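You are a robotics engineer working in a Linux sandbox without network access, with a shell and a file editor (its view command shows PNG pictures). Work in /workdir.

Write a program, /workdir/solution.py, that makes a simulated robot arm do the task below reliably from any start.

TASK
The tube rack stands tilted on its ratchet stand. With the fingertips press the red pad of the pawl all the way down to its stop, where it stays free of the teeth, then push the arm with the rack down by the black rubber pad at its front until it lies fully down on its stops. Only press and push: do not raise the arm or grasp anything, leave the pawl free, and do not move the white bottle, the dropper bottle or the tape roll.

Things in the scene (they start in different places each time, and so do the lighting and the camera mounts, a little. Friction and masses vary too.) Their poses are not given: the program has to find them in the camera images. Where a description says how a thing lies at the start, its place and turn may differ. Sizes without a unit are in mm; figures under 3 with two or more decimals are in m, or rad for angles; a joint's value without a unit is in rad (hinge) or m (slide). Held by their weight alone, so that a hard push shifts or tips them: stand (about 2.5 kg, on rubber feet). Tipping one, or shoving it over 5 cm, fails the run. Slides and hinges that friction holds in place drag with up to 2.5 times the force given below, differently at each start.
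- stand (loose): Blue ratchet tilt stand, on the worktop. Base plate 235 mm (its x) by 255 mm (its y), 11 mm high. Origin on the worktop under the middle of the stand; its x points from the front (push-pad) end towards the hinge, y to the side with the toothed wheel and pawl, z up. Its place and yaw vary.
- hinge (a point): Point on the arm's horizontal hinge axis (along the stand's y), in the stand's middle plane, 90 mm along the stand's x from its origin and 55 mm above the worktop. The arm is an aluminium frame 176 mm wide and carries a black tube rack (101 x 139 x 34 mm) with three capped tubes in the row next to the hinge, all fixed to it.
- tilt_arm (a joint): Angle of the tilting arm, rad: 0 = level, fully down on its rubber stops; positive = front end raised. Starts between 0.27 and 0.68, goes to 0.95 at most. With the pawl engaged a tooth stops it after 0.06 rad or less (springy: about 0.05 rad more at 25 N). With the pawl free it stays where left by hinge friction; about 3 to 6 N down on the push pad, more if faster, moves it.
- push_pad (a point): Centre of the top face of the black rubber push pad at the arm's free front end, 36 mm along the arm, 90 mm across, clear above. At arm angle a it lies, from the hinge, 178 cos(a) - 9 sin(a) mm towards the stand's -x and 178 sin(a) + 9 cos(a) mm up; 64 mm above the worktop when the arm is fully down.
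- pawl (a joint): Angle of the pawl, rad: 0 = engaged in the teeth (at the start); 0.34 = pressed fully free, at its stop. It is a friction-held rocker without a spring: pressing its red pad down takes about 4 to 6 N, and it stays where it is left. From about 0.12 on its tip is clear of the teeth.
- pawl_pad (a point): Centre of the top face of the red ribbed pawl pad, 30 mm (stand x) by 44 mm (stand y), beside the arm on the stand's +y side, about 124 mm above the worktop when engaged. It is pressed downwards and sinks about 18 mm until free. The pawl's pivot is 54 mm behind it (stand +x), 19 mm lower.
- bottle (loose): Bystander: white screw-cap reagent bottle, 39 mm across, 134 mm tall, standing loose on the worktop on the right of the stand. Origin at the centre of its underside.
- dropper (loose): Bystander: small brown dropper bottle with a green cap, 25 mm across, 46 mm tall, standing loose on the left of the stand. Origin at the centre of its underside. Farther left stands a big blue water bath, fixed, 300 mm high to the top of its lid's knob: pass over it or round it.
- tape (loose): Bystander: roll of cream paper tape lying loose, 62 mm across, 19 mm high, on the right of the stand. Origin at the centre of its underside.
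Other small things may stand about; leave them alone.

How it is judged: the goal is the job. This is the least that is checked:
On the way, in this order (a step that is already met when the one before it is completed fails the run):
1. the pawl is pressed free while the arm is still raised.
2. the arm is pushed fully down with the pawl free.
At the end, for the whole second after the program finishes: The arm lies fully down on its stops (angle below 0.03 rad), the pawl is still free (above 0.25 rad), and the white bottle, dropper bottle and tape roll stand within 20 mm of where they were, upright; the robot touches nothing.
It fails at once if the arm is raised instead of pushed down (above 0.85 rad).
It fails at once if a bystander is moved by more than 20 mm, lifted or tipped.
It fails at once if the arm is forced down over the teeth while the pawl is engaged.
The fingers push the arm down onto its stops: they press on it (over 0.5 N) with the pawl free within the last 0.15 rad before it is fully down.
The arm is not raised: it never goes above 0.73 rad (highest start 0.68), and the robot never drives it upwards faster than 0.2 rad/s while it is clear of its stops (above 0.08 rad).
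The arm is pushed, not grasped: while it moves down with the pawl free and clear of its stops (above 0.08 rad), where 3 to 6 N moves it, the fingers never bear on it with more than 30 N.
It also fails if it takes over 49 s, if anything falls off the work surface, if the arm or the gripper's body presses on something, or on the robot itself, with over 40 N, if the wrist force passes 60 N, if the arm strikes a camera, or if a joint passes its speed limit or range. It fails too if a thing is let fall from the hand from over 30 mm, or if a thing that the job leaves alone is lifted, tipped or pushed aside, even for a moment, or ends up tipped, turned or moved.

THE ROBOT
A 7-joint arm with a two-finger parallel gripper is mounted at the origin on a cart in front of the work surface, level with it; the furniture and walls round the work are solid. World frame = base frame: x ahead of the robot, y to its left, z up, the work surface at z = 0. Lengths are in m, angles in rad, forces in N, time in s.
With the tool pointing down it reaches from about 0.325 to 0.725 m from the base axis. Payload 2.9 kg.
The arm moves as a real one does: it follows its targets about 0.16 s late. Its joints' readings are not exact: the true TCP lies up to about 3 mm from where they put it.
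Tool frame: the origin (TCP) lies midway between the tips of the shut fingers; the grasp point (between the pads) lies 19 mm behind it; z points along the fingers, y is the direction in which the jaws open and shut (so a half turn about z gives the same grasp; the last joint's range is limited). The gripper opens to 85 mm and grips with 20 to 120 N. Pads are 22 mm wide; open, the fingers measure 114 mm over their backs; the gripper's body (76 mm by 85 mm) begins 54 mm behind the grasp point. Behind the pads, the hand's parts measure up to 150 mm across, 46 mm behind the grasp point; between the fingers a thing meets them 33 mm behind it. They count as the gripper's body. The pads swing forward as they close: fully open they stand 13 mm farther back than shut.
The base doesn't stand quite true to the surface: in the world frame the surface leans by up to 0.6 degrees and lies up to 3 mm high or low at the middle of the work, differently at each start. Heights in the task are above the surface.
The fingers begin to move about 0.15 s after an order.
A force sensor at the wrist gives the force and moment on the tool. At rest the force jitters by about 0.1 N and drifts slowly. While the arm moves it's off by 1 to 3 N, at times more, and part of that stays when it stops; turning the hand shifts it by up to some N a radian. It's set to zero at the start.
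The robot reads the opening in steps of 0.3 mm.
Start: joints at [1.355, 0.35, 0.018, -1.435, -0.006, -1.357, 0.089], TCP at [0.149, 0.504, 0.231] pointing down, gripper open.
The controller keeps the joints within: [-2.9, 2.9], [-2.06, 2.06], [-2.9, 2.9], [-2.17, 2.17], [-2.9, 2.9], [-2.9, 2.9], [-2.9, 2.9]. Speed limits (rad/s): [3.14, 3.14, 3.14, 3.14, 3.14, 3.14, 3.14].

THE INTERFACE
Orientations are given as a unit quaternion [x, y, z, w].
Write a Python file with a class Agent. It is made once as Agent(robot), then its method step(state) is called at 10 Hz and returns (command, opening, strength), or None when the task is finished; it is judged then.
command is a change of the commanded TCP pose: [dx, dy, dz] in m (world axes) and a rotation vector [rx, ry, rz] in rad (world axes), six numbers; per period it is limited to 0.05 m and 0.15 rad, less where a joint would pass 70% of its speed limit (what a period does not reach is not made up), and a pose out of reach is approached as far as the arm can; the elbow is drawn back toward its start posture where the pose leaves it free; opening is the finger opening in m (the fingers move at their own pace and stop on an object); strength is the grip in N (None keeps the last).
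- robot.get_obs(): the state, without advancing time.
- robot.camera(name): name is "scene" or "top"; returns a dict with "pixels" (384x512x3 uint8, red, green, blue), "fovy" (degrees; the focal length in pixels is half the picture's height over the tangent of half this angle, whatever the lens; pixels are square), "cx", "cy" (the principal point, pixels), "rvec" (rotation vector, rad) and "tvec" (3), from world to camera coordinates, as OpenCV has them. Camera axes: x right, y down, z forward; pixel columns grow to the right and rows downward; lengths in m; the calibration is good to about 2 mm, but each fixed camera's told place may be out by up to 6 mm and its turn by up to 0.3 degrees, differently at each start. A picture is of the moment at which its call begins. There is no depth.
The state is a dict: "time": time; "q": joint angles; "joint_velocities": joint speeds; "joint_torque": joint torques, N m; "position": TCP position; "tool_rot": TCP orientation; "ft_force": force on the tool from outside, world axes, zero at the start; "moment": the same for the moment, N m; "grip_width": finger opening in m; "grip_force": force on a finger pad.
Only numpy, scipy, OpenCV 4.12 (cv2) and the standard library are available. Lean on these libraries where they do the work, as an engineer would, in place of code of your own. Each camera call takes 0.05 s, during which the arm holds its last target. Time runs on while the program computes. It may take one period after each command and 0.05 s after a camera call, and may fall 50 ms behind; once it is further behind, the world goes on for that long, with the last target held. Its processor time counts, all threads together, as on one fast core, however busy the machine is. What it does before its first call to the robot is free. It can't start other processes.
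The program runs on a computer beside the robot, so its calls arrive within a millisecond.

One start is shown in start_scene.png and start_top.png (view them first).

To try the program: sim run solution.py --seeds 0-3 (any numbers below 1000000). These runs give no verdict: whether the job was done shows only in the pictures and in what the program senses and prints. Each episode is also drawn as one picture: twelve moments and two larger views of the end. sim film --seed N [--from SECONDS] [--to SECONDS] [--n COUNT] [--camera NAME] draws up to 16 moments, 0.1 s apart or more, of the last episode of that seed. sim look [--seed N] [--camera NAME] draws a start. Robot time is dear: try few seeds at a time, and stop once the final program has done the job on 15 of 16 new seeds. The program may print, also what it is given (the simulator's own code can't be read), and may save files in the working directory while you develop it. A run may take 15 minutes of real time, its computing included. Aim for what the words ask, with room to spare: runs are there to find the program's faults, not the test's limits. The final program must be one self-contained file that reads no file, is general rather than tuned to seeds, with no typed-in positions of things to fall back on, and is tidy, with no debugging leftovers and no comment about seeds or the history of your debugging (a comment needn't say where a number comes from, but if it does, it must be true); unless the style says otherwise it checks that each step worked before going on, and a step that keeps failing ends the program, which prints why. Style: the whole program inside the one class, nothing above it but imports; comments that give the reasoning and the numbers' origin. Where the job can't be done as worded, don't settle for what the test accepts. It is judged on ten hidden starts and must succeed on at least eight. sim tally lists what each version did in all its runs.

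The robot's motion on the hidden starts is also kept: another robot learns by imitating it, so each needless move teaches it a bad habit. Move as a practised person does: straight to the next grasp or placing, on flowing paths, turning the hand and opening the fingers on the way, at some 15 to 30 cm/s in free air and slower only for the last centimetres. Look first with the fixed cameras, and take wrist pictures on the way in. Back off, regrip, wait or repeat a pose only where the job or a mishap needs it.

View /workdir/start_scene.png

View /workdir/start_top.png

```bash
cd /workdir; ls -la; sim --help; sim run --help; sim look --help; sim film --help; nproc; python3 -c "import matplotlib"
```

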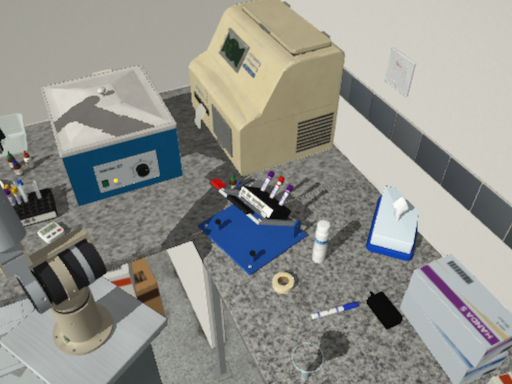

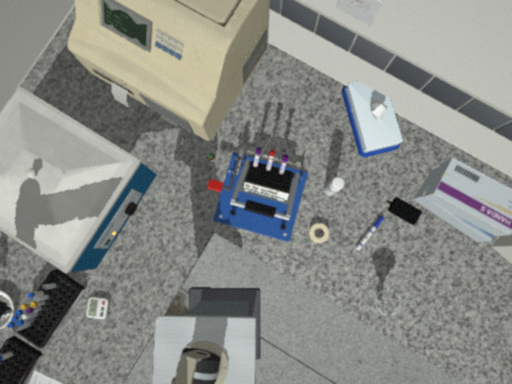

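```text
total 624
drwxr-xr-x  3 agent agent   4096 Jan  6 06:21 .
drwxr-xr-x 23 root  root    4096 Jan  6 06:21 ..
drwxr-xr-x  2 agent agent   4096 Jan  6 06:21 pics
-rw-r--r--  1 agent agent 286386 Jan  1  1970 start_scene.png
-rw-r--r--  1 agent agent 336739 Jan  1  1970 start_top.png
usage: sim [-h] {run,look,film,tally} ...

positional arguments:
  {run,look,film,tally}

options:
  -h, --help            show this help message and exit
usage: sim run [-h] [--seeds SEEDS] [--film] program

positional arguments:
  program

options:
  -h, --help     show this help message and exit
  --seeds SEEDS
  --film
usage: sim look [-h] [--seed SEED] [--camera CAMERA]

options:
  -h, --help       show this help message and exit
  --seed SEED
  --camera CAMERA
usage: sim film [-h] [--seed SEED] [--from START] [--to STOP] [--n N]
                [--camera CAMERA]

options:
  -h, --help       show this help message and exit
  --seed SEED
  --from START
  --to STOP
  --n N
  --camera CAMERA
4
Traceback (most recent call last):
  File "<string>", line 1, in <module>
    import matplotlib
ModuleNotFoundError: No module named 'matplotlib'
```

```bash
cd /workdir; mkdir -p data; cat > grab.py <<'E'
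import numpy as np, pickle, os, glob
class Agent:
    def __init__(s, robot): s.r=robot
    def step(s, st):
        d={n:s.r.camera(n) for n in("scene","top")}
        d['st']=st
        k=len(glob.glob('/workdir/data/*.pkl'))
        import time
        pickle.dump(d,open('/workdir/data/g%d.pkl'%time.time_ns(),'wb'))
        print({n:{k:v for k,v in d[n].items() if k!='pixels'} for n in("scene","top")}); print(st)
        return None
E
sim run grab.py --seeds 0-7; ls data pics; sim look --seed 1 --camera top; sim tally
```

```text
seed 0: ran (1.4 s)
  peaks (forces smoothed over 0.04 s; joint_speed as a share of its limit): {'wrist_N': 0.01, 'joint_speed': 0.0}
  printed:
    {'scene': {'fovy': 42.41422335893939, 'cx': 251.1040298142188, 'cy': 195.03331170200303, 'rvec': array([ 2.09973104, -1.09954655,  0.4361397 ]), 'tvec': array([-0.42888221,  0.32826044,  1.31358088])}, 'top': {'fovy': 47.142612063580955, 'cx': 249.04836050067408, 'cy': 192.25678711102165, 'rvec': array([ 2.14933753, -2.14421148,  0.14729569]), 'tvec': array([-0.13046876,  0.56201627,  1.36289941])}}
    {'time': 0.0, 'q': array([ 1.35227853,  0.34981177,  0.02227437, -1.44131954, -0.00615034,
           -1.35588384,  0.09056202]), 'joint_velocities': array([-0.00084082, -0.00133232, -0.00041429,  0.0002296 , -0.00024177,
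            0.00140721,  0.00030584]), 'joint_torque': array([-3.78985229e-01, -3.52095570e+01, -1.52254338e+00,  1.23159958e+01,
           -2.09135175e+00, -6.71430770e-02,  1.50142666e-02]), 'position': array([0.1473817 , 0.50187488, 0.22853675]), 'tool_rot': array([ 0.80089201,  0.59880231, -0.0025293 ,  0.00117787]), 'ft_force': array([0., 0., 0.]), 'moment': array([-0.00348258, -0.00225266, -0.00523835]), 'grip_force': 0.0, 'grip_width': 0.085536}
seed 1: ran (1.4 s)
  peaks (forces smoothed over 0.04 s; joint_speed as a share of its limit): {'wrist_N': 0.1, 'joint_speed': 0.0}
  printed:
    {'scene': {'fovy': 42.41422335893939, 'cx': 251.1040298142188, 'cy': 195.03331170200303, 'rvec': array([ 2.11781332, -1.07614337,  0.45217831]), 'tvec': array([-0.43707014,  0.3465449 ,  1.29406226])}, 'top': {'fovy': 47.142612063580955, 'cx': 249.04836050067408, 'cy': 192.25678711102165, 'rvec': array([ 2.14819582, -2.18913273,  0.12393462]), 'tvec': array([-0.13650863,  0.53063089,  1.37185341])}}
    {'time': 0.0, 'q': array([ 1.35902808,  0.35468865,  0.02230682, -1.43478696, -0.00655705,
           -1.35647647,  0.09080942]), 'joint_velocities': array([-0.00401956, -0.00024647, -0.00073307,  0.00137621, -0.0005044 ,
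            0.00117122,  0.00056497]), 'joint_torque': array([-5.98480648e-01, -2.32541100e+01, -1.21100153e+00,  1.72810427e+01,
           -2.07447816e+00, -3.16462778e-02,  1.47642183e-02]), 'position': array([0.14457436, 0.50520531, 0.22845362]), 'tool_rot': array([ 0.79892116,  0.60143159, -0.00203467,  0.00093546]), 'ft_force': array([0., 0., 0.]), 'moment': array([ 0.00516926, -0.01182702,  0.00349914]), 'grip_force': 0.0, 'grip_width': 0.085536}
seed 2: ran (1.4 s)
  peaks (forces smoothed over 0.04 s; joint_speed as a share of its limit): {'wrist_N': 0.01, 'joint_speed': 0.0}
  printed:
    {'scene': {'fovy': 42.41422335893939, 'cx': 251.1040298142188, 'cy': 195.03331170200303, 'rvec': array([ 2.11777433, -1.06769668,  0.45767466]), 'tvec': array([-0.44234522,  0.31514483,  1.31753201])}, 'top': {'fovy': 47.142612063580955, 'cx': 249.04836050067408, 'cy': 192.25678711102165, 'rvec': array([ 2.11159273, -2.17623724,  0.13613955]), 'tvec': array([-0.12455674,  0.54998609,  1.38767603])}}
    {'time': 0.0, 'q': array([ 1.3511183 ,  0.34981162,  0.0223042 , -1.43474904, -0.00617322,
           -1.35561191,  0.09058627]), 'joint_velocities': array([ 4.90432499e-04, -6.64311125e-04,  5.42972495e-04, -6.96363742e-05,
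           -2.37660878e-04,  6.62298442e-04,  2.07676725e-04]), 'joint_torque': array([-3.27244802e-01, -3.53107182e+01, -1.14436358e+00,  1.72191129e+01,
           -2.08149668e+00, -9.00911989e-02, -2.60474048e-03]), 'position': array([0.14850523, 0.50433494, 0.23100576]), 'tool_rot': array([ 8.01252771e-01,  5.98324979e-01,  2.19534582e-05, -1.10241316e-03]), 'ft_force': array([0., 0., 0.]), 'moment': array([ 0.00130186,  0.00679189, -0.00369912]), 'grip_force': 0.0, 'grip_width': 0.085536}
seed 3: ran (1.4 s)
  peaks (forces smoothed over 0.04 s; joint_speed as a share of its limit): {'wrist_N': 0.21, 'joint_speed': 0.0}
  printed:
    {'scene': {'fovy': 42.41422335893939, 'cx': 251.1040298142188, 'cy': 195.03331170200303, 'rvec': array([ 2.13597749, -1.01941192,  0.4765311 ]), 'tvec': array([-0.43712289,  0.31356556,  1.30813915])}, 'top': {'fovy': 47.142612063580955, 'cx': 249.04836050067408, 'cy': 192.25678711102165, 'rvec': array([ 2.1354847 , -2.16310651,  0.13689203]), 'tvec': array([-0.13460993,  0.54295309,  1.38116137])}}
    {'time': 0.0, 'q': array([ 1.35079785e+00,  3.54693994e-01,  2.21871031e-02, -1.43476242e+00,
           -9.72551604e-04, -1.35550278e+00,  9.10189776e-02]), 'joint_velocities': array([ 0.01048735,  0.00029723,  0.00646384,  0.00163362,  0.00513199,
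           -0.00039314, -0.00012636]), 'joint_torque': array([ 2.43415535e-01, -2.34604588e+01, -1.36893158e+00,  1.71885359e+01,
           -1.16393084e+00, -6.03767419e-02,  1.81148204e-02]), 'position': array([0.14715754, 0.50455658, 0.22818291]), 'tool_rot': array([ 0.80184147,  0.59752502, -0.00347846, -0.00141691]), 'ft_force': array([0., 0., 0.]), 'moment': array([-0.00344037, -0.00478273, -0.00731362]), 'grip_force': 0.0, 'grip_width': 0.085536}
seed 4: ran (1.4 s)
  peaks (forces smoothed over 0.04 s; joint_speed as a share of its limit): {'wrist_N': 0.84, 'joint_speed': 0.01}
  printed:
    {'scene': {'fovy': 42.41422335893939, 'cx': 251.1040298142188, 'cy': 195.03331170200303, 'rvec': array([ 2.14062194, -1.08528782,  0.45309767]), 'tvec': array([-0.44036694,  0.32969616,  1.3166838 ])}, 'top': {'fovy': 47.142612063580955, 'cx': 249.04836050067408, 'cy': 192.25678711102165, 'rvec': array([ 2.11935906, -2.18882276,  0.15699638]), 'tvec': array([-0.13310831,  0.57061107,  1.35497472])}}
    {'time': 0.0, 'q': array([ 1.35900166,  0.3548582 ,  0.02227487, -1.44139917, -0.00564699,
           -1.35634999,  0.09062204]), 'joint_velocities': array([-2.14173276e-03, -1.14527396e-03, -1.49366296e-03,  1.07719521e-03,
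           -5.83372871e-04,  7.60741835e-05,  5.30051199e-05]), 'joint_torque': array([-1.62030760e-01, -2.31203694e+01, -1.57749127e+00,  1.22695929e+01,
           -2.42286070e+00, -1.81613166e-03, -6.50537721e-03]), 'position': array([0.14381741, 0.50270041, 0.22584943]), 'tool_rot': array([ 0.79891705,  0.60141537, -0.00480002,  0.00283921]), 'ft_force': array([0., 0., 0.]), 'moment': array([ 0.01358445, -0.00975692,  0.01458814]), 'grip_force': 0.0, 'grip_width': 0.085536}
seed 5: ran (1.4 s)
  peaks (forces smoothed over 0.04 s; joint_speed as a share of its limit): {'wrist_N': 0.01, 'joint_speed': 0.0}
  printed:
    {'scene': {'fovy': 42.41422335893939, 'cx': 251.1040298142188, 'cy': 195.03331170200303, 'rvec': array([ 2.08596489, -1.08788042,  0.4610263 ]), 'tvec': array([-0.42916731,  0.36295216,  1.28434778])}, 'top': {'fovy': 47.142612063580955, 'cx': 249.04836050067408, 'cy': 192.25678711102165, 'rvec': array([ 2.11990043, -2.16333152,  0.1526964 ]), 'tvec': array([-0.13387589,  0.55488045,  1.38052327])}}
    {'time': 0.0, 'q': array([ 1.35236008,  0.34980988,  0.02224103, -1.441388  , -0.00613212,
           -1.35562382,  0.09052374]), 'joint_velocities': array([-3.43752806e-04, -1.92795276e-03,  4.19401794e-04, -5.75673586e-04,
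            5.09817990e-05, -1.04389993e-03, -6.79470878e-04]), 'joint_torque': array([-3.70943141e-01, -3.53291897e+01, -1.53387835e+00,  1.23100094e+01,
           -2.09864058e+00, -4.72112013e-02,  2.16423640e-02]), 'position': array([0.14736087, 0.50193433, 0.22851189]), 'tool_rot': array([ 0.80086682,  0.59883642, -0.00245963,  0.0011109 ]), 'ft_force': array([0., 0., 0.]), 'moment': array([-0.00114804,  0.00307295,  0.00492596]), 'grip_force': 0.0, 'grip_width': 0.085536}
seed 6: ran (1.4 s)
  peaks (forces smoothed over 0.04 s; joint_speed as a share of its limit): {'wrist_N': 0.21, 'joint_speed': 0.01}
  printed:
    {'scene': {'fovy': 42.41422335893939, 'cx': 251.1040298142188, 'cy': 195.03331170200303, 'rvec': array([ 2.11236416, -1.09951618,  0.44229222]), 'tvec': array([-0.42756398,  0.36452122,  1.30831081])}, 'top': {'fovy': 47.142612063580955, 'cx': 249.04836050067408, 'cy': 192.25678711102165, 'rvec': array([ 2.17884492, -2.12824662,  0.13104368]), 'tvec': array([-0.16347703,  0.53659122,  1.39571856])}}
    {'time': 0.0, 'q': array([ 1.35906204,  0.34978024,  0.02228947, -1.43476669, -0.00572116,
           -1.35614429,  0.09083734]), 'joint_velocities': array([-1.60724679e-03, -1.37632950e-03, -1.34688326e-03,  7.28080802e-04,
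           -8.20442424e-04, -3.86375398e-04,  8.65855355e-05]), 'joint_torque': array([-1.83409039e-01, -3.50404089e+01, -1.59069865e+00,  1.72594213e+01,
           -2.43910670e+00, -2.93901745e-02,  3.41159999e-03]), 'position': array([0.14433164, 0.50534644, 0.23099285]), 'tool_rot': array([ 7.98978336e-01,  6.01358735e-01, -3.21186222e-04, -1.08989014e-03]), 'ft_force': array([0., 0., 0.]), 'moment': array([0.00597639, 0.00217487, 0.00277189]), 'grip_force': 0.0, 'grip_width': 0.085536}
seed 7: ran (1.4 s)
  peaks (forces smoothed over 0.04 s; joint_speed as a share of its limit): {'wrist_N': 0.01, 'joint_speed': 0.0}
  printed:
    {'scene': {'fovy': 42.41422335893939, 'cx': 251.1040298142188, 'cy': 195.03331170200303, 'rvec': array([ 2.07403101, -1.0959905 ,  0.47140886]), 'tvec': array([-0.44010416,  0.35012539,  1.29800462])}, 'top': {'fovy': 47.142612063580955, 'cx': 249.04836050067408, 'cy': 192.25678711102165, 'rvec': array([ 2.14759774, -2.17934067,  0.15878847]), 'tvec': array([-0.15859258,  0.54043249,  1.35731037])}}
    {'time': 0.0, 'q': array([ 1.35078253,  0.34981279,  0.02220926, -1.43480136, -0.00613958,
           -1.35564966,  0.09061855]), 'joint_velocities': array([ 3.65335627e-04, -8.48198980e-04,  8.35242987e-04,  4.18341069e-04,
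            5.96242267e-04,  5.32492853e-05, -3.47647736e-04]), 'joint_torque': array([-2.12794834e-01, -3.53842896e+01, -1.48691611e+00,  1.72270297e+01,
           -2.08630644e+00, -1.21331920e-01,  1.61791460e-02]), 'position': array([0.14870146, 0.50423599, 0.23098696]), 'tool_rot': array([ 8.01391583e-01,  5.98139098e-01, -1.21840256e-05, -1.07184182e-03]), 'ft_force': array([0., 0., 0.]), 'moment': array([-0.00729523,  0.0048855 ,  0.01323514]), 'grip_force': 0.0, 'grip_width': 0.085536}
8 run
data:
g1799216542062986766.pkl
g1799216542384867176.pkl
g1799216542750067315.pkl
g1799216544262253544.pkl
g1799216560917629232.pkl
g1799216561422947352.pkl
g1799216561503316987.pkl
g1799216563137242639.pkl

pics:
picture: /workdir/pics/look_1.png
version 1, grab.py: 8 runs, on seeds 0-7; peak wrist force 1 N, highest fall 0 mm, largest shift of a thing to be left alone 7 mm
The program as it stands hasn't run.
```

```bash
cd /workdir; cat > crop.py <<'E'
import pickle,glob,cv2,numpy as np
fs=sorted(glob.glob('data/g*.pkl'))
def proj(c,P):
    f=192/np.tan(np.radians(c['fovy']/2));R=cv2.Rodrigues(c['rvec'])[0]
    p=np.atleast_2d(P)@R.T+c['tvec'];return p[:,:2]/p[:,2:]*f+[c['cx'],c['cy']]
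for n in('top','scene'):
    T=[]
    for f in fs[:8]:
        d=pickle.load(open(f,'rb'));c=d[n]
        u,v=proj(c,[.55,-.15,.05])[0].astype(int)
        T.append(cv2.resize(c['pixels'][v-80:v+80,u-80:u+80,::-1],None,fx=3,fy=3,interpolation=cv2.INTER_CUBIC))
        R=cv2.Rodrigues(c['rvec'])[0];print(n,-R.T@c['tvec'],u,v)
    cv2.imwrite(f'pics/{n}.png',np.vstack([np.hstack(T[:4]),np.hstack(T[4:])]))
E
python3 crop.py
```

View /workdir/pics/top.png

View /workdir/pics/scene.png

```text
top [ 0.36572907 -0.13448953  1.42777239] 255 195
top [ 0.37702526 -0.13645519  1.42176561] 250 184
top [ 0.3524628  -0.14933647  1.44013653] 251 188
top [ 0.34898052 -0.15481088  1.44840949] 251 190
top [ 0.3757817  -0.13652386  1.42106321] 248 196
top [ 0.34213717 -0.15127357  1.4462773 ] 250 192
top [ 0.35998239 -0.16008759  1.45171272] 248 188
top [ 0.35993527 -0.13981927  1.41788839] 243 187
scene [-0.32503466 -0.79951342  1.12797179] 254 206
scene [-0.29965948 -0.77421924  1.13864375] 254 215
scene [-0.3316101  -0.78511747  1.12882821] 258 212
scene [-0.33189295 -0.80139352  1.13070404] 252 206
scene [-0.30704748 -0.76899695  1.16217227] 252 209
scene [-0.31812092 -0.77524934  1.12394644] 254 220
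scene [-0.29924761 -0.76736695  1.16144853] 255 218
scene [-0.34441746 -0.79566727  1.11775921] 249 215
```

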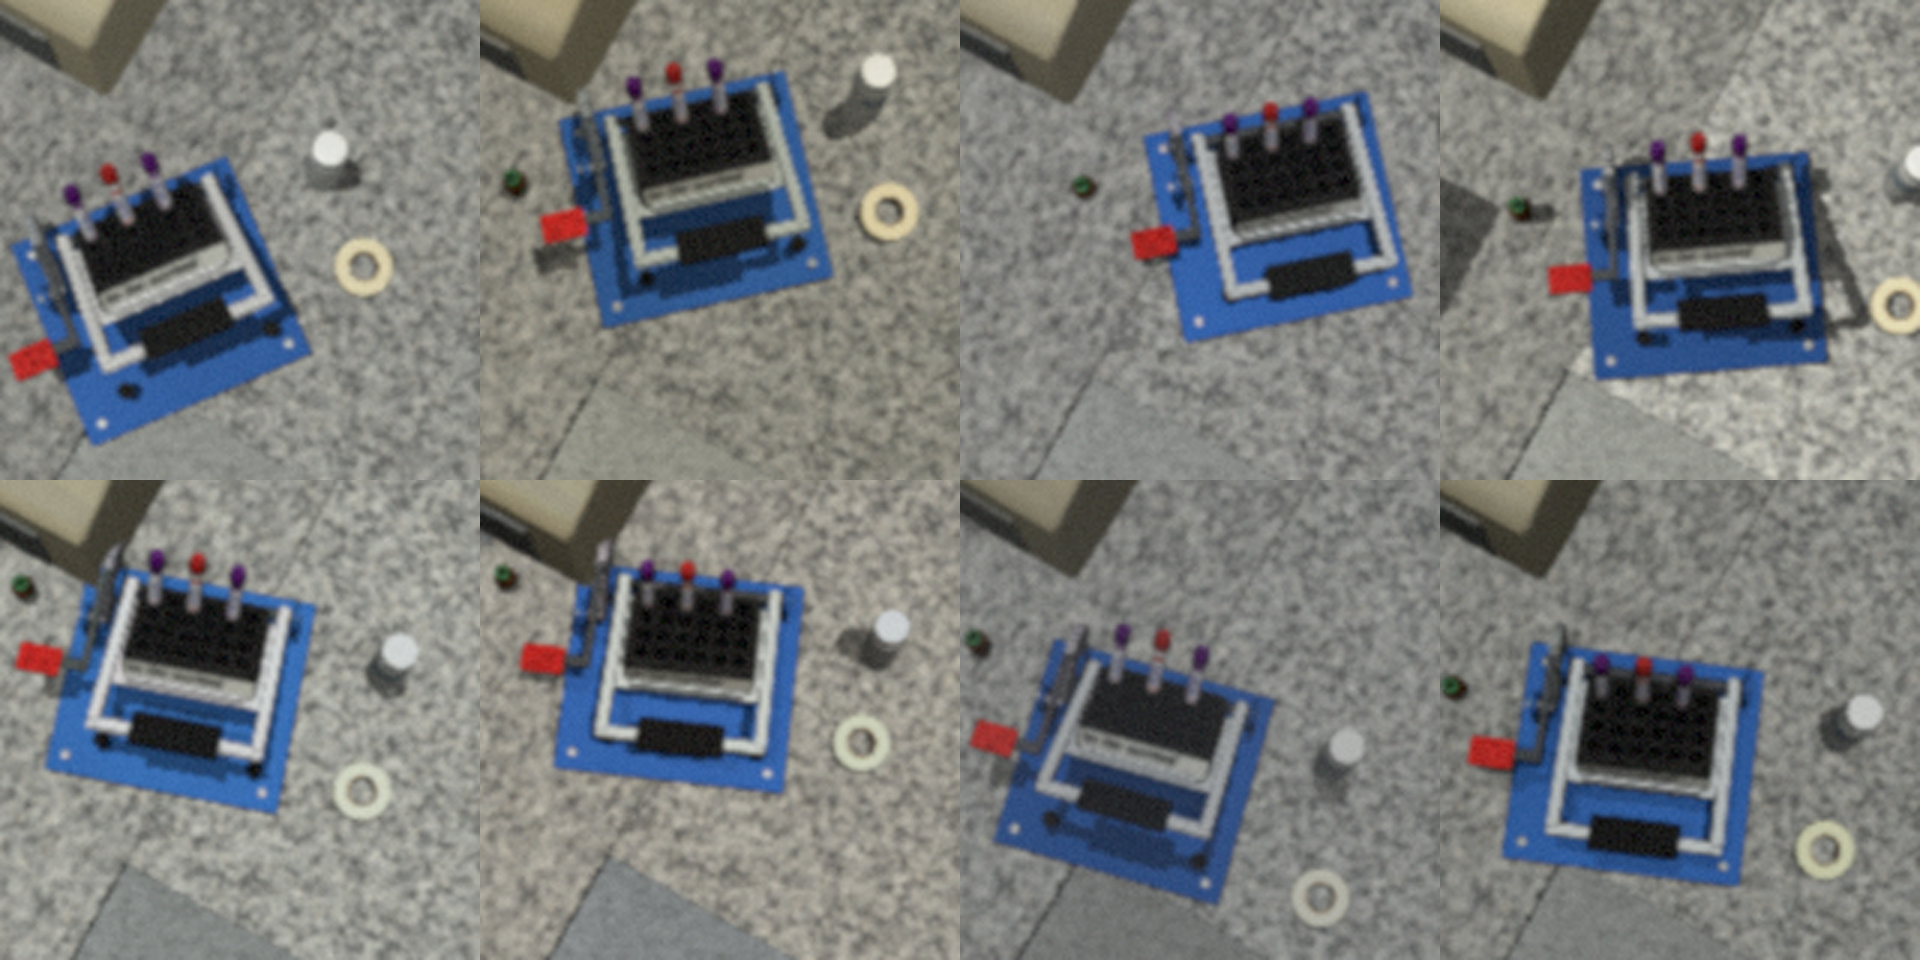

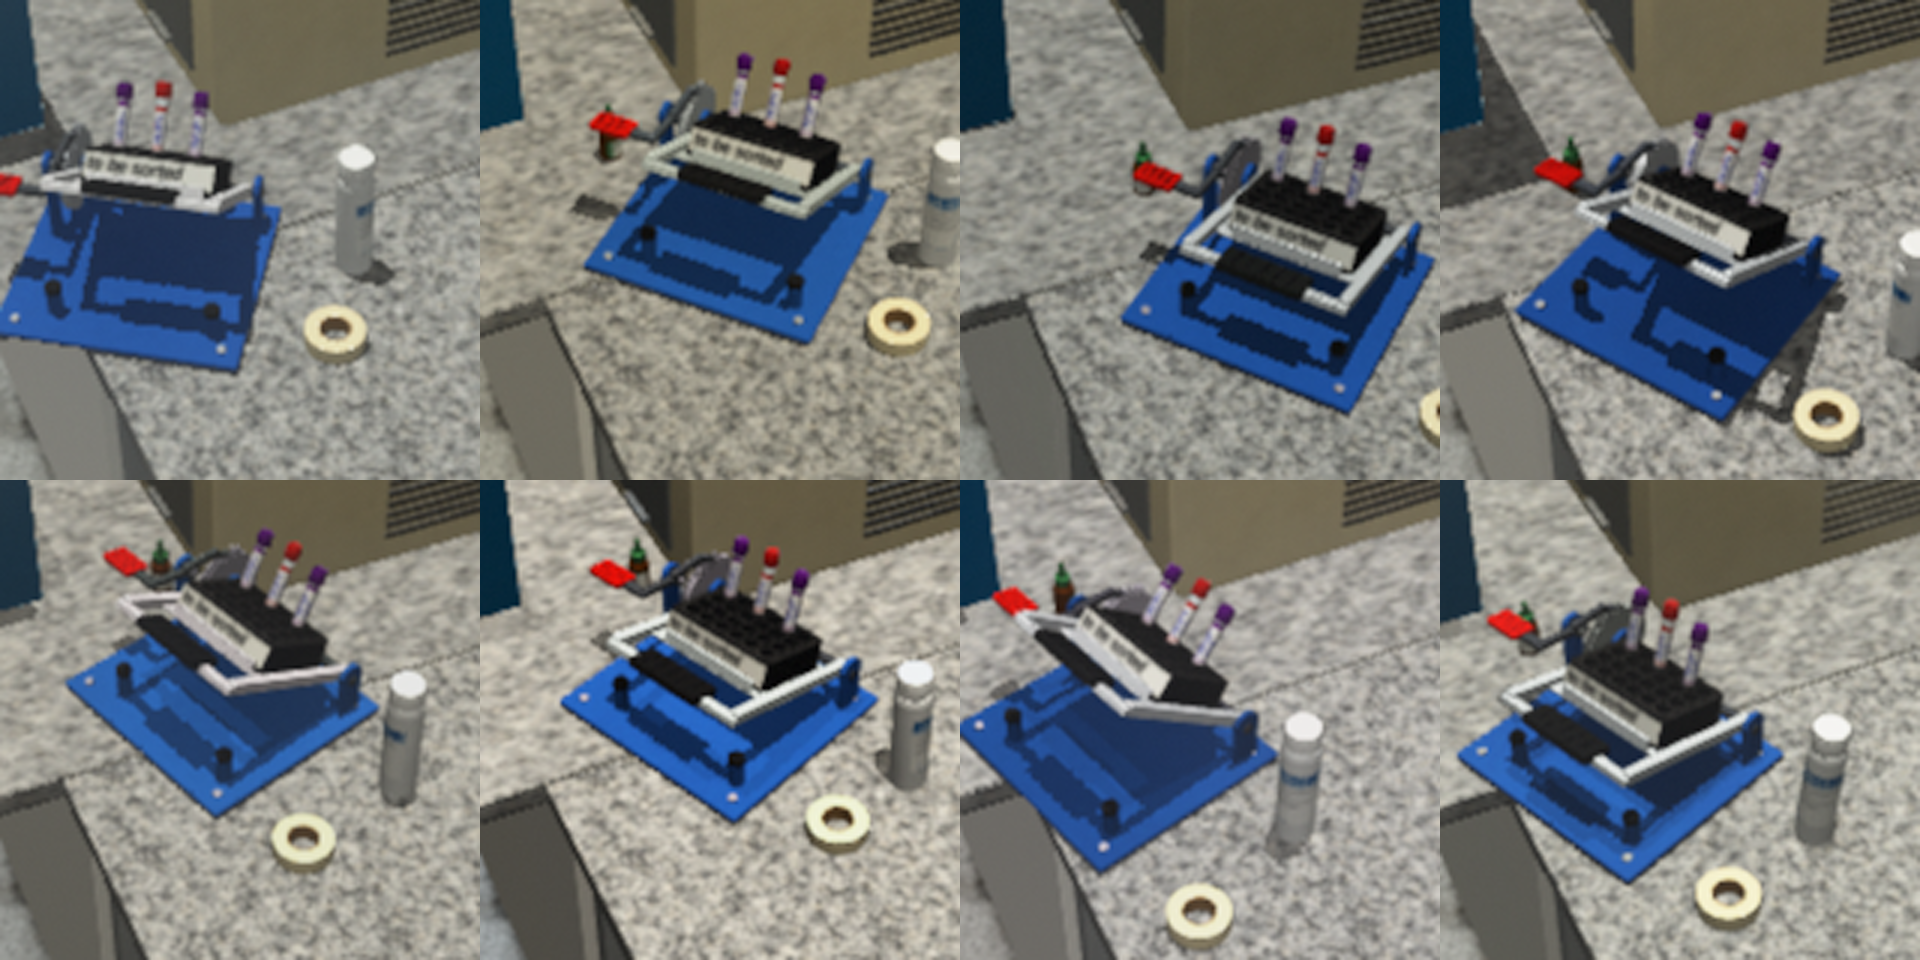

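```bash
cd /workdir; cat > explore.py <<'E'
import pickle,glob,cv2,numpy as np
from scipy.optimize import least_squares
from scipy.ndimage import map_coordinates
np.set_printoptions(precision=4,suppress=True,linewidth=150)
fs=sorted(glob.glob('data/g*.pkl'))
def prep(c):
    c['f']=192/np.tan(np.radians(c['fovy']/2));c['R']=cv2.Rodrigues(c['rvec'])[0];c['eye']=-c['R'].T@c['tvec'];return c
def proj(c,P):
    p=np.atleast_2d(P)@c['R'].T+c['tvec'];return p[:,:2]/p[:,2:]*c['f']+[c['cx'],c['cy']]
def back(c,uv,z):
    uv=np.atleast_2d(uv);d=np.c_[(uv-[c['cx'],c['cy']])/c['f'],np.ones(len(uv))]@c['R']
    return c['eye']+d*((z-c['eye'][2])/d[:,2])[:,None]
def W(p,P):
    c,s=np.cos(p[2]),np.sin(p[2]);return np.atleast_2d(P)@np.array([[c,s,0],[-s,c,0],[0,0,1]])+[p[0],p[1],0]
def L(p,P):
    c,s=np.cos(p[2]),np.sin(p[2]);return (np.atleast_2d(P)-[p[0],p[1],0])@np.array([[c,s,0],[-s,c,0],[0,0,1]]).T
def samp(c,im,P):
    uv=proj(c,P.reshape(-1,3));return map_coordinates(im,uv.T[::-1],order=1).reshape(P.shape[:-1])
def fit(c,p):
    im=c['pixels'].astype(float);bl=im[...,2]-im[...,0]
    H=np.array([.1175,.1275])
    for rng in(.025,.012):
        pts=[];ns=[];ds=[]
        for n in np.array([[1,0],[-1,0],[0,1],[0,-1]]):
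            t=n[::-1];z=.003 if L(p,c['eye'])[0,:2]@n>.13 else .011
            off=np.arange(-rng,rng,.001)
            xy=n*H+np.linspace(-.9,.9,30)[:,None,None]*t*H+off[None,:,None]*n
            P=W(p,np.c_[xy.reshape(-1,2),np.full(xy.size//2,z)]).reshape(30,-1,3)
            v=samp(c,bl,P)
            for row,Pr in zip(v,P):
                if row.max()<40 or row[-1]>row.max()*.25: continue
                h=(row.max()+row[-1])/2;i=np.nonzero(row>h)[0][-1]
                pts.append(Pr[i]+(Pr[i+1]-Pr[i])*(row[i]-h)/(row[i]-row[i+1]));ns.append(n)
        pts=np.array(pts);ns=np.array(ns)
        r=least_squares(lambda q:(L(q,pts)[:,:2]*ns).sum(1)-abs(ns)@H,p,loss='cauchy',f_scale=.0015);p=r.x
    return p,len(pts),[round(1000*np.median(r.fun[(ns==n).all(1)]),1) for n in np.array([[1,0],[-1,0],[0,1],[0,-1]])]
if __name__=='__main__':
  out=[]
  for f in fs:
    d=pickle.load(open(f,'rb'));top=prep(d['top']);sc=prep(d['scene'])
    hsv=cv2.cvtColor(top['pixels'],cv2.COLOR_RGB2HSV)
    m=cv2.inRange(hsv,(104,110,35),(120,255,255));m=cv2.morphologyEx(m,cv2.MORPH_CLOSE,np.ones((9,9)))
    n,lab,st,ce=cv2.connectedComponentsWithStats(m);k=1+np.argmax(st[1:,4])
    P=back(top,np.argwhere(lab==k)[:,::-1],.011);r=cv2.minAreaRect(P[:,:2].astype('f'))
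    p=np.array([*r[0],np.radians((r[2]+45)%90-45)])
    pt,a,b=fit(top,p);ps,a2,b2=fit(sc,pt)
    print(np.round(r[1],3),pt,(ps-pt)*1000,a,np.array(b),a2,np.array(b2))
    for c,p in((top,pt),(sc,ps)):
        im=c['pixels'].astype(int);m=((im[...,0]>1.8*im[...,1:].max(2))&(im[...,0]>80)).astype('u1')
        n,lab,st,ce=cv2.connectedComponentsWithStats(m)
        q=L(p,back(c,ce,.124));k=np.argmin(np.linalg.norm(q-[0,.16,.124],axis=1));print('    red',q[k],st[k,4])
    out.append((d,pt,ps))
  pickle.dump(out,open('fits.pkl','wb'))
  d=out[0][0]
  cv2.imwrite('pics/full.png',np.vstack([cv2.resize(d[n]['pixels'][...,::-1],None,fx=2,fy=2,interpolation=cv2.INTER_CUBIC) for n in('top','scene')]))
E
python3 explore.py
```

View /workdir/pics/full.png

```text
[0.233 0.255] [ 0.4948 -0.061   0.4037] [ 0.6385  4.2725 -1.8495] 110 [-1.  -0.6 -0.6 -0.6] 91 [-5.4 -0.  -0.2 -0.3]
    red [-0.0188  0.1369  0.124 ] 144
    red [-0.0242  0.1378  0.124 ] 100
[0.231 0.251] [ 0.606  -0.1219  0.2018] [ 9.9301 -4.6475  1.3466] 111 [-2.8 -0.6 -2.  -0.9] 81 [-5.7 -0.  -2.4 -0.5]
    red [-0.0183  0.1355  0.124 ] 140
    red [-0.0246  0.1335  0.124 ] 98
[0.233 0.252] [ 0.587  -0.231   0.1898] [0.5161 5.9166 2.4484] 108 [-1.9 -0.7 -1.5 -0.8] 91 [-3.1 -0.  -3.5 -0.4]
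    red [-0.0205  0.1374  0.124 ] 134
    red [-0.0263  0.1341  0.124 ] 97
[0.232 0.253] [ 0.5316 -0.1695  0.0487] [-5.1982  6.4804 -0.1508] 110 [-2.1 -0.7 -1.2 -1.1] 82 [-4.8 -0.  -1.9 -0.7]
    red [-0.019   0.1366  0.124 ] 124
    red [-0.0233  0.1339  0.124 ] 104
[0.252 0.231] [ 0.6002 -0.0841 -0.224 ] [3.9596 4.1569 6.8571] 108 [-3.2 -0.5 -2.6 -0.5] 78 [-4.7 -0.  -4.2 -0.2]
    red [-0.0182  0.1353  0.124 ] 132
    red [-0.0224  0.1315  0.124 ] 84
[0.252 0.231] [ 0.6106 -0.1027 -0.1329] [2.3449 1.9818 5.7402] 107 [-3.5 -0.4 -2.5 -0.6] 80 [-4.1 -0.  -3.6 -0.3]
    red [-0.0201  0.1336  0.124 ] 129
    red [-0.0234  0.1297  0.124 ] 87
[0.252 0.232] [ 0.5024 -0.0752 -0.2544] [ 8.2289 11.0763  1.973 ] 110 [-1.4 -0.7 -1.1 -0.6] 81 [-3.1 -0.  -2.9 -0.4]
    red [-0.018   0.1369  0.124 ] 126
    red [-0.0204  0.1361  0.124 ] 83
[0.253 0.233] [ 0.5146 -0.0962 -0.1399] [-2.2745  1.756  -5.2161] 113 [-1.3 -0.7 -1.1 -0.7] 78 [-4.6  0.1 -3.  -0.3]
    red [-0.0196  0.1345  0.124 ] 151
    red [-0.0218  0.1311  0.124 ] 95
```

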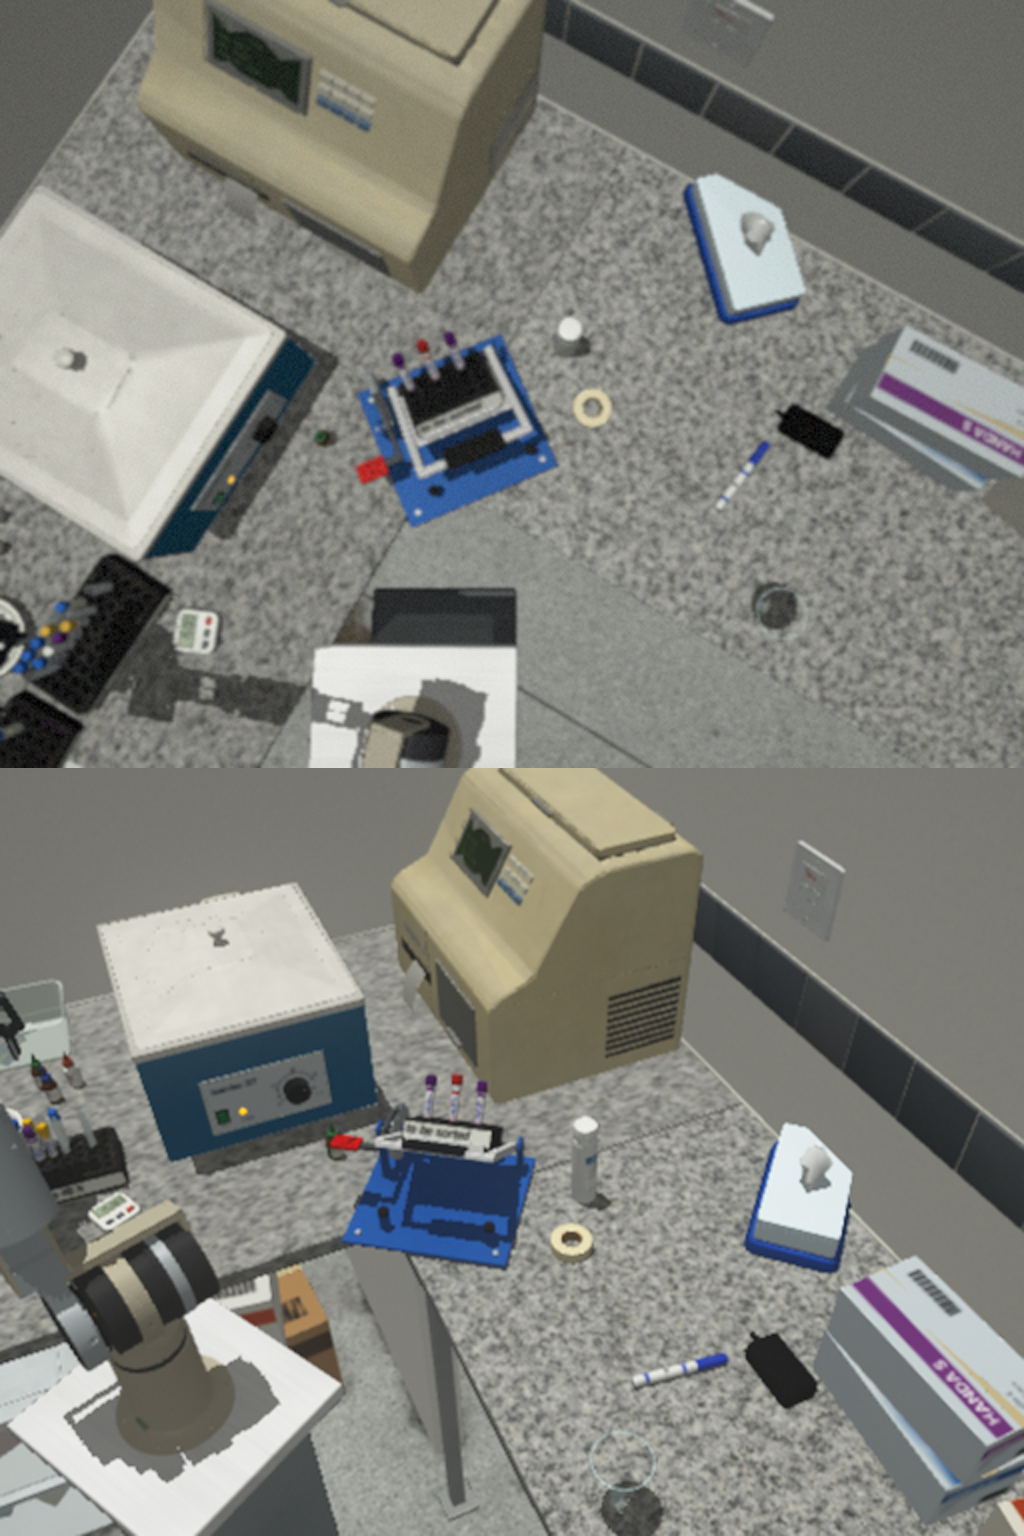

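```bash
cd /workdir; cat > e2.py <<'E'
from explore import *
out=pickle.load(open('fits.pkl','rb'))
d=out[0][0];top,sc=d['top'],d['scene']
def tri(a,b):
    A=np.zeros((3,3));B=np.zeros(3)
    for c,uv in((top,np.array(a)/2),(sc,(np.array(b)-[0,768])/2)):
        r=back(c,uv,0)[0]-c['eye'];r/=np.linalg.norm(r);M=np.eye(3)-np.outer(r,r);A+=M;B+=M@c['eye']
    return np.linalg.solve(A,B)
print('bath',tri((135,556),(133,1057)),tri((285,330),(362,997)),tri((42,188),(297,885)),'knob',tri((66,358),(218,935)))
print('analyser',tri((420,290),(503,1100)),tri((412,272),(490,1010)))
def arm(a,u,y,h): # u along the arm from the hinge, h above it
    u,y,h=np.broadcast_arrays(u,y,h)
    return np.stack([.09-u*np.cos(a)+h*np.sin(a),y,.055+u*np.sin(a)+h*np.cos(a)],-1)
T=[];T2=[]
for d,pt,ps in out:
    def score(a,c,p,y0):
        g=c['pixels'].min(2).astype(float)
        B=np.r_[arm(a,np.linspace(.1,.18,9),y0+.081,.003),arm(a,np.linspace(.1,.18,9),y0-.081,.003),arm(a,.178,y0+np.r_[-.07,-.06,-.052,.052,.06,.07],.003)]
        D=arm(a,np.linspace(.165,.19,3)[:,None],y0+np.linspace(-.04,.04,7),.009).reshape(-1,3)
        return samp(c,g,W(p,B)).mean()-samp(c,c['pixels'].max(2).astype(float),W(p,D)).mean()
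    A=np.arange(-.05,.9,.01);Y=np.arange(-.025,.02,.002);r=[]
    for c,p in((d['top'],pt),(d['scene'],ps)):
        S=np.array([[score(a,c,p,y) for y in Y] for a in A]);i,j=np.unravel_index(S.argmax(),S.shape);r+=[A[i],Y[j],S.max()]
    print(np.array(r))
    u,y=np.meshgrid(np.arange(-.03,.21,.0005),np.arange(.12,-.12,-.0005),indexing='ij')
    for c,p,TT in((d['top'],pt,T),(d['scene'],ps,T2)):
        uv=proj(c,W(p,arm(r[3],u,y,.006).reshape(-1,3))).reshape(*u.shape,2).astype('f')
        im=cv2.remap(c['pixels'][...,::-1].copy(),uv,None,cv2.INTER_CUBIC)
        cv2.rectangle(im,(240-90,416-36),(240+90,416+36),(0,255,0));cv2.rectangle(im,(240-176,60),(240+176,416),(0,0,255));TT.append(im)
cv2.imwrite('pics/r.png',np.vstack([np.hstack(T[:4]),np.hstack(T2[:4]),np.hstack(T[4:]),np.hstack(T2[4:])]))
E
python3 e2.py
```

View /workdir/pics/r.png

```text
bath [0.3011 0.3547 0.2367] [0.6067 0.1661 0.2398] [0.8115 0.5117 0.2434] knob [0.5615 0.4393 0.2864]
analyser [ 0.7256 -0.005   0.0202] [ 0.697  -0.0112  0.2283]
[  0.61    -0.013  148.366    0.61    -0.009  134.5378]
[  0.45    -0.015  125.2401   0.43    -0.009  131.8185]
[  0.22    -0.015  132.7197   0.26    -0.011  155.1772]
[  0.45    -0.015  141.7519   0.47    -0.009  146.8485]
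[  0.42    -0.013  167.3925   0.43    -0.007  150.4924]
[  0.21    -0.013  156.2972   0.25    -0.009  185.0881]
[  0.63    -0.011  110.1571   0.63    -0.005  137.6147]
[  0.19    -0.013  142.9051   0.24    -0.009  169.5948]
```

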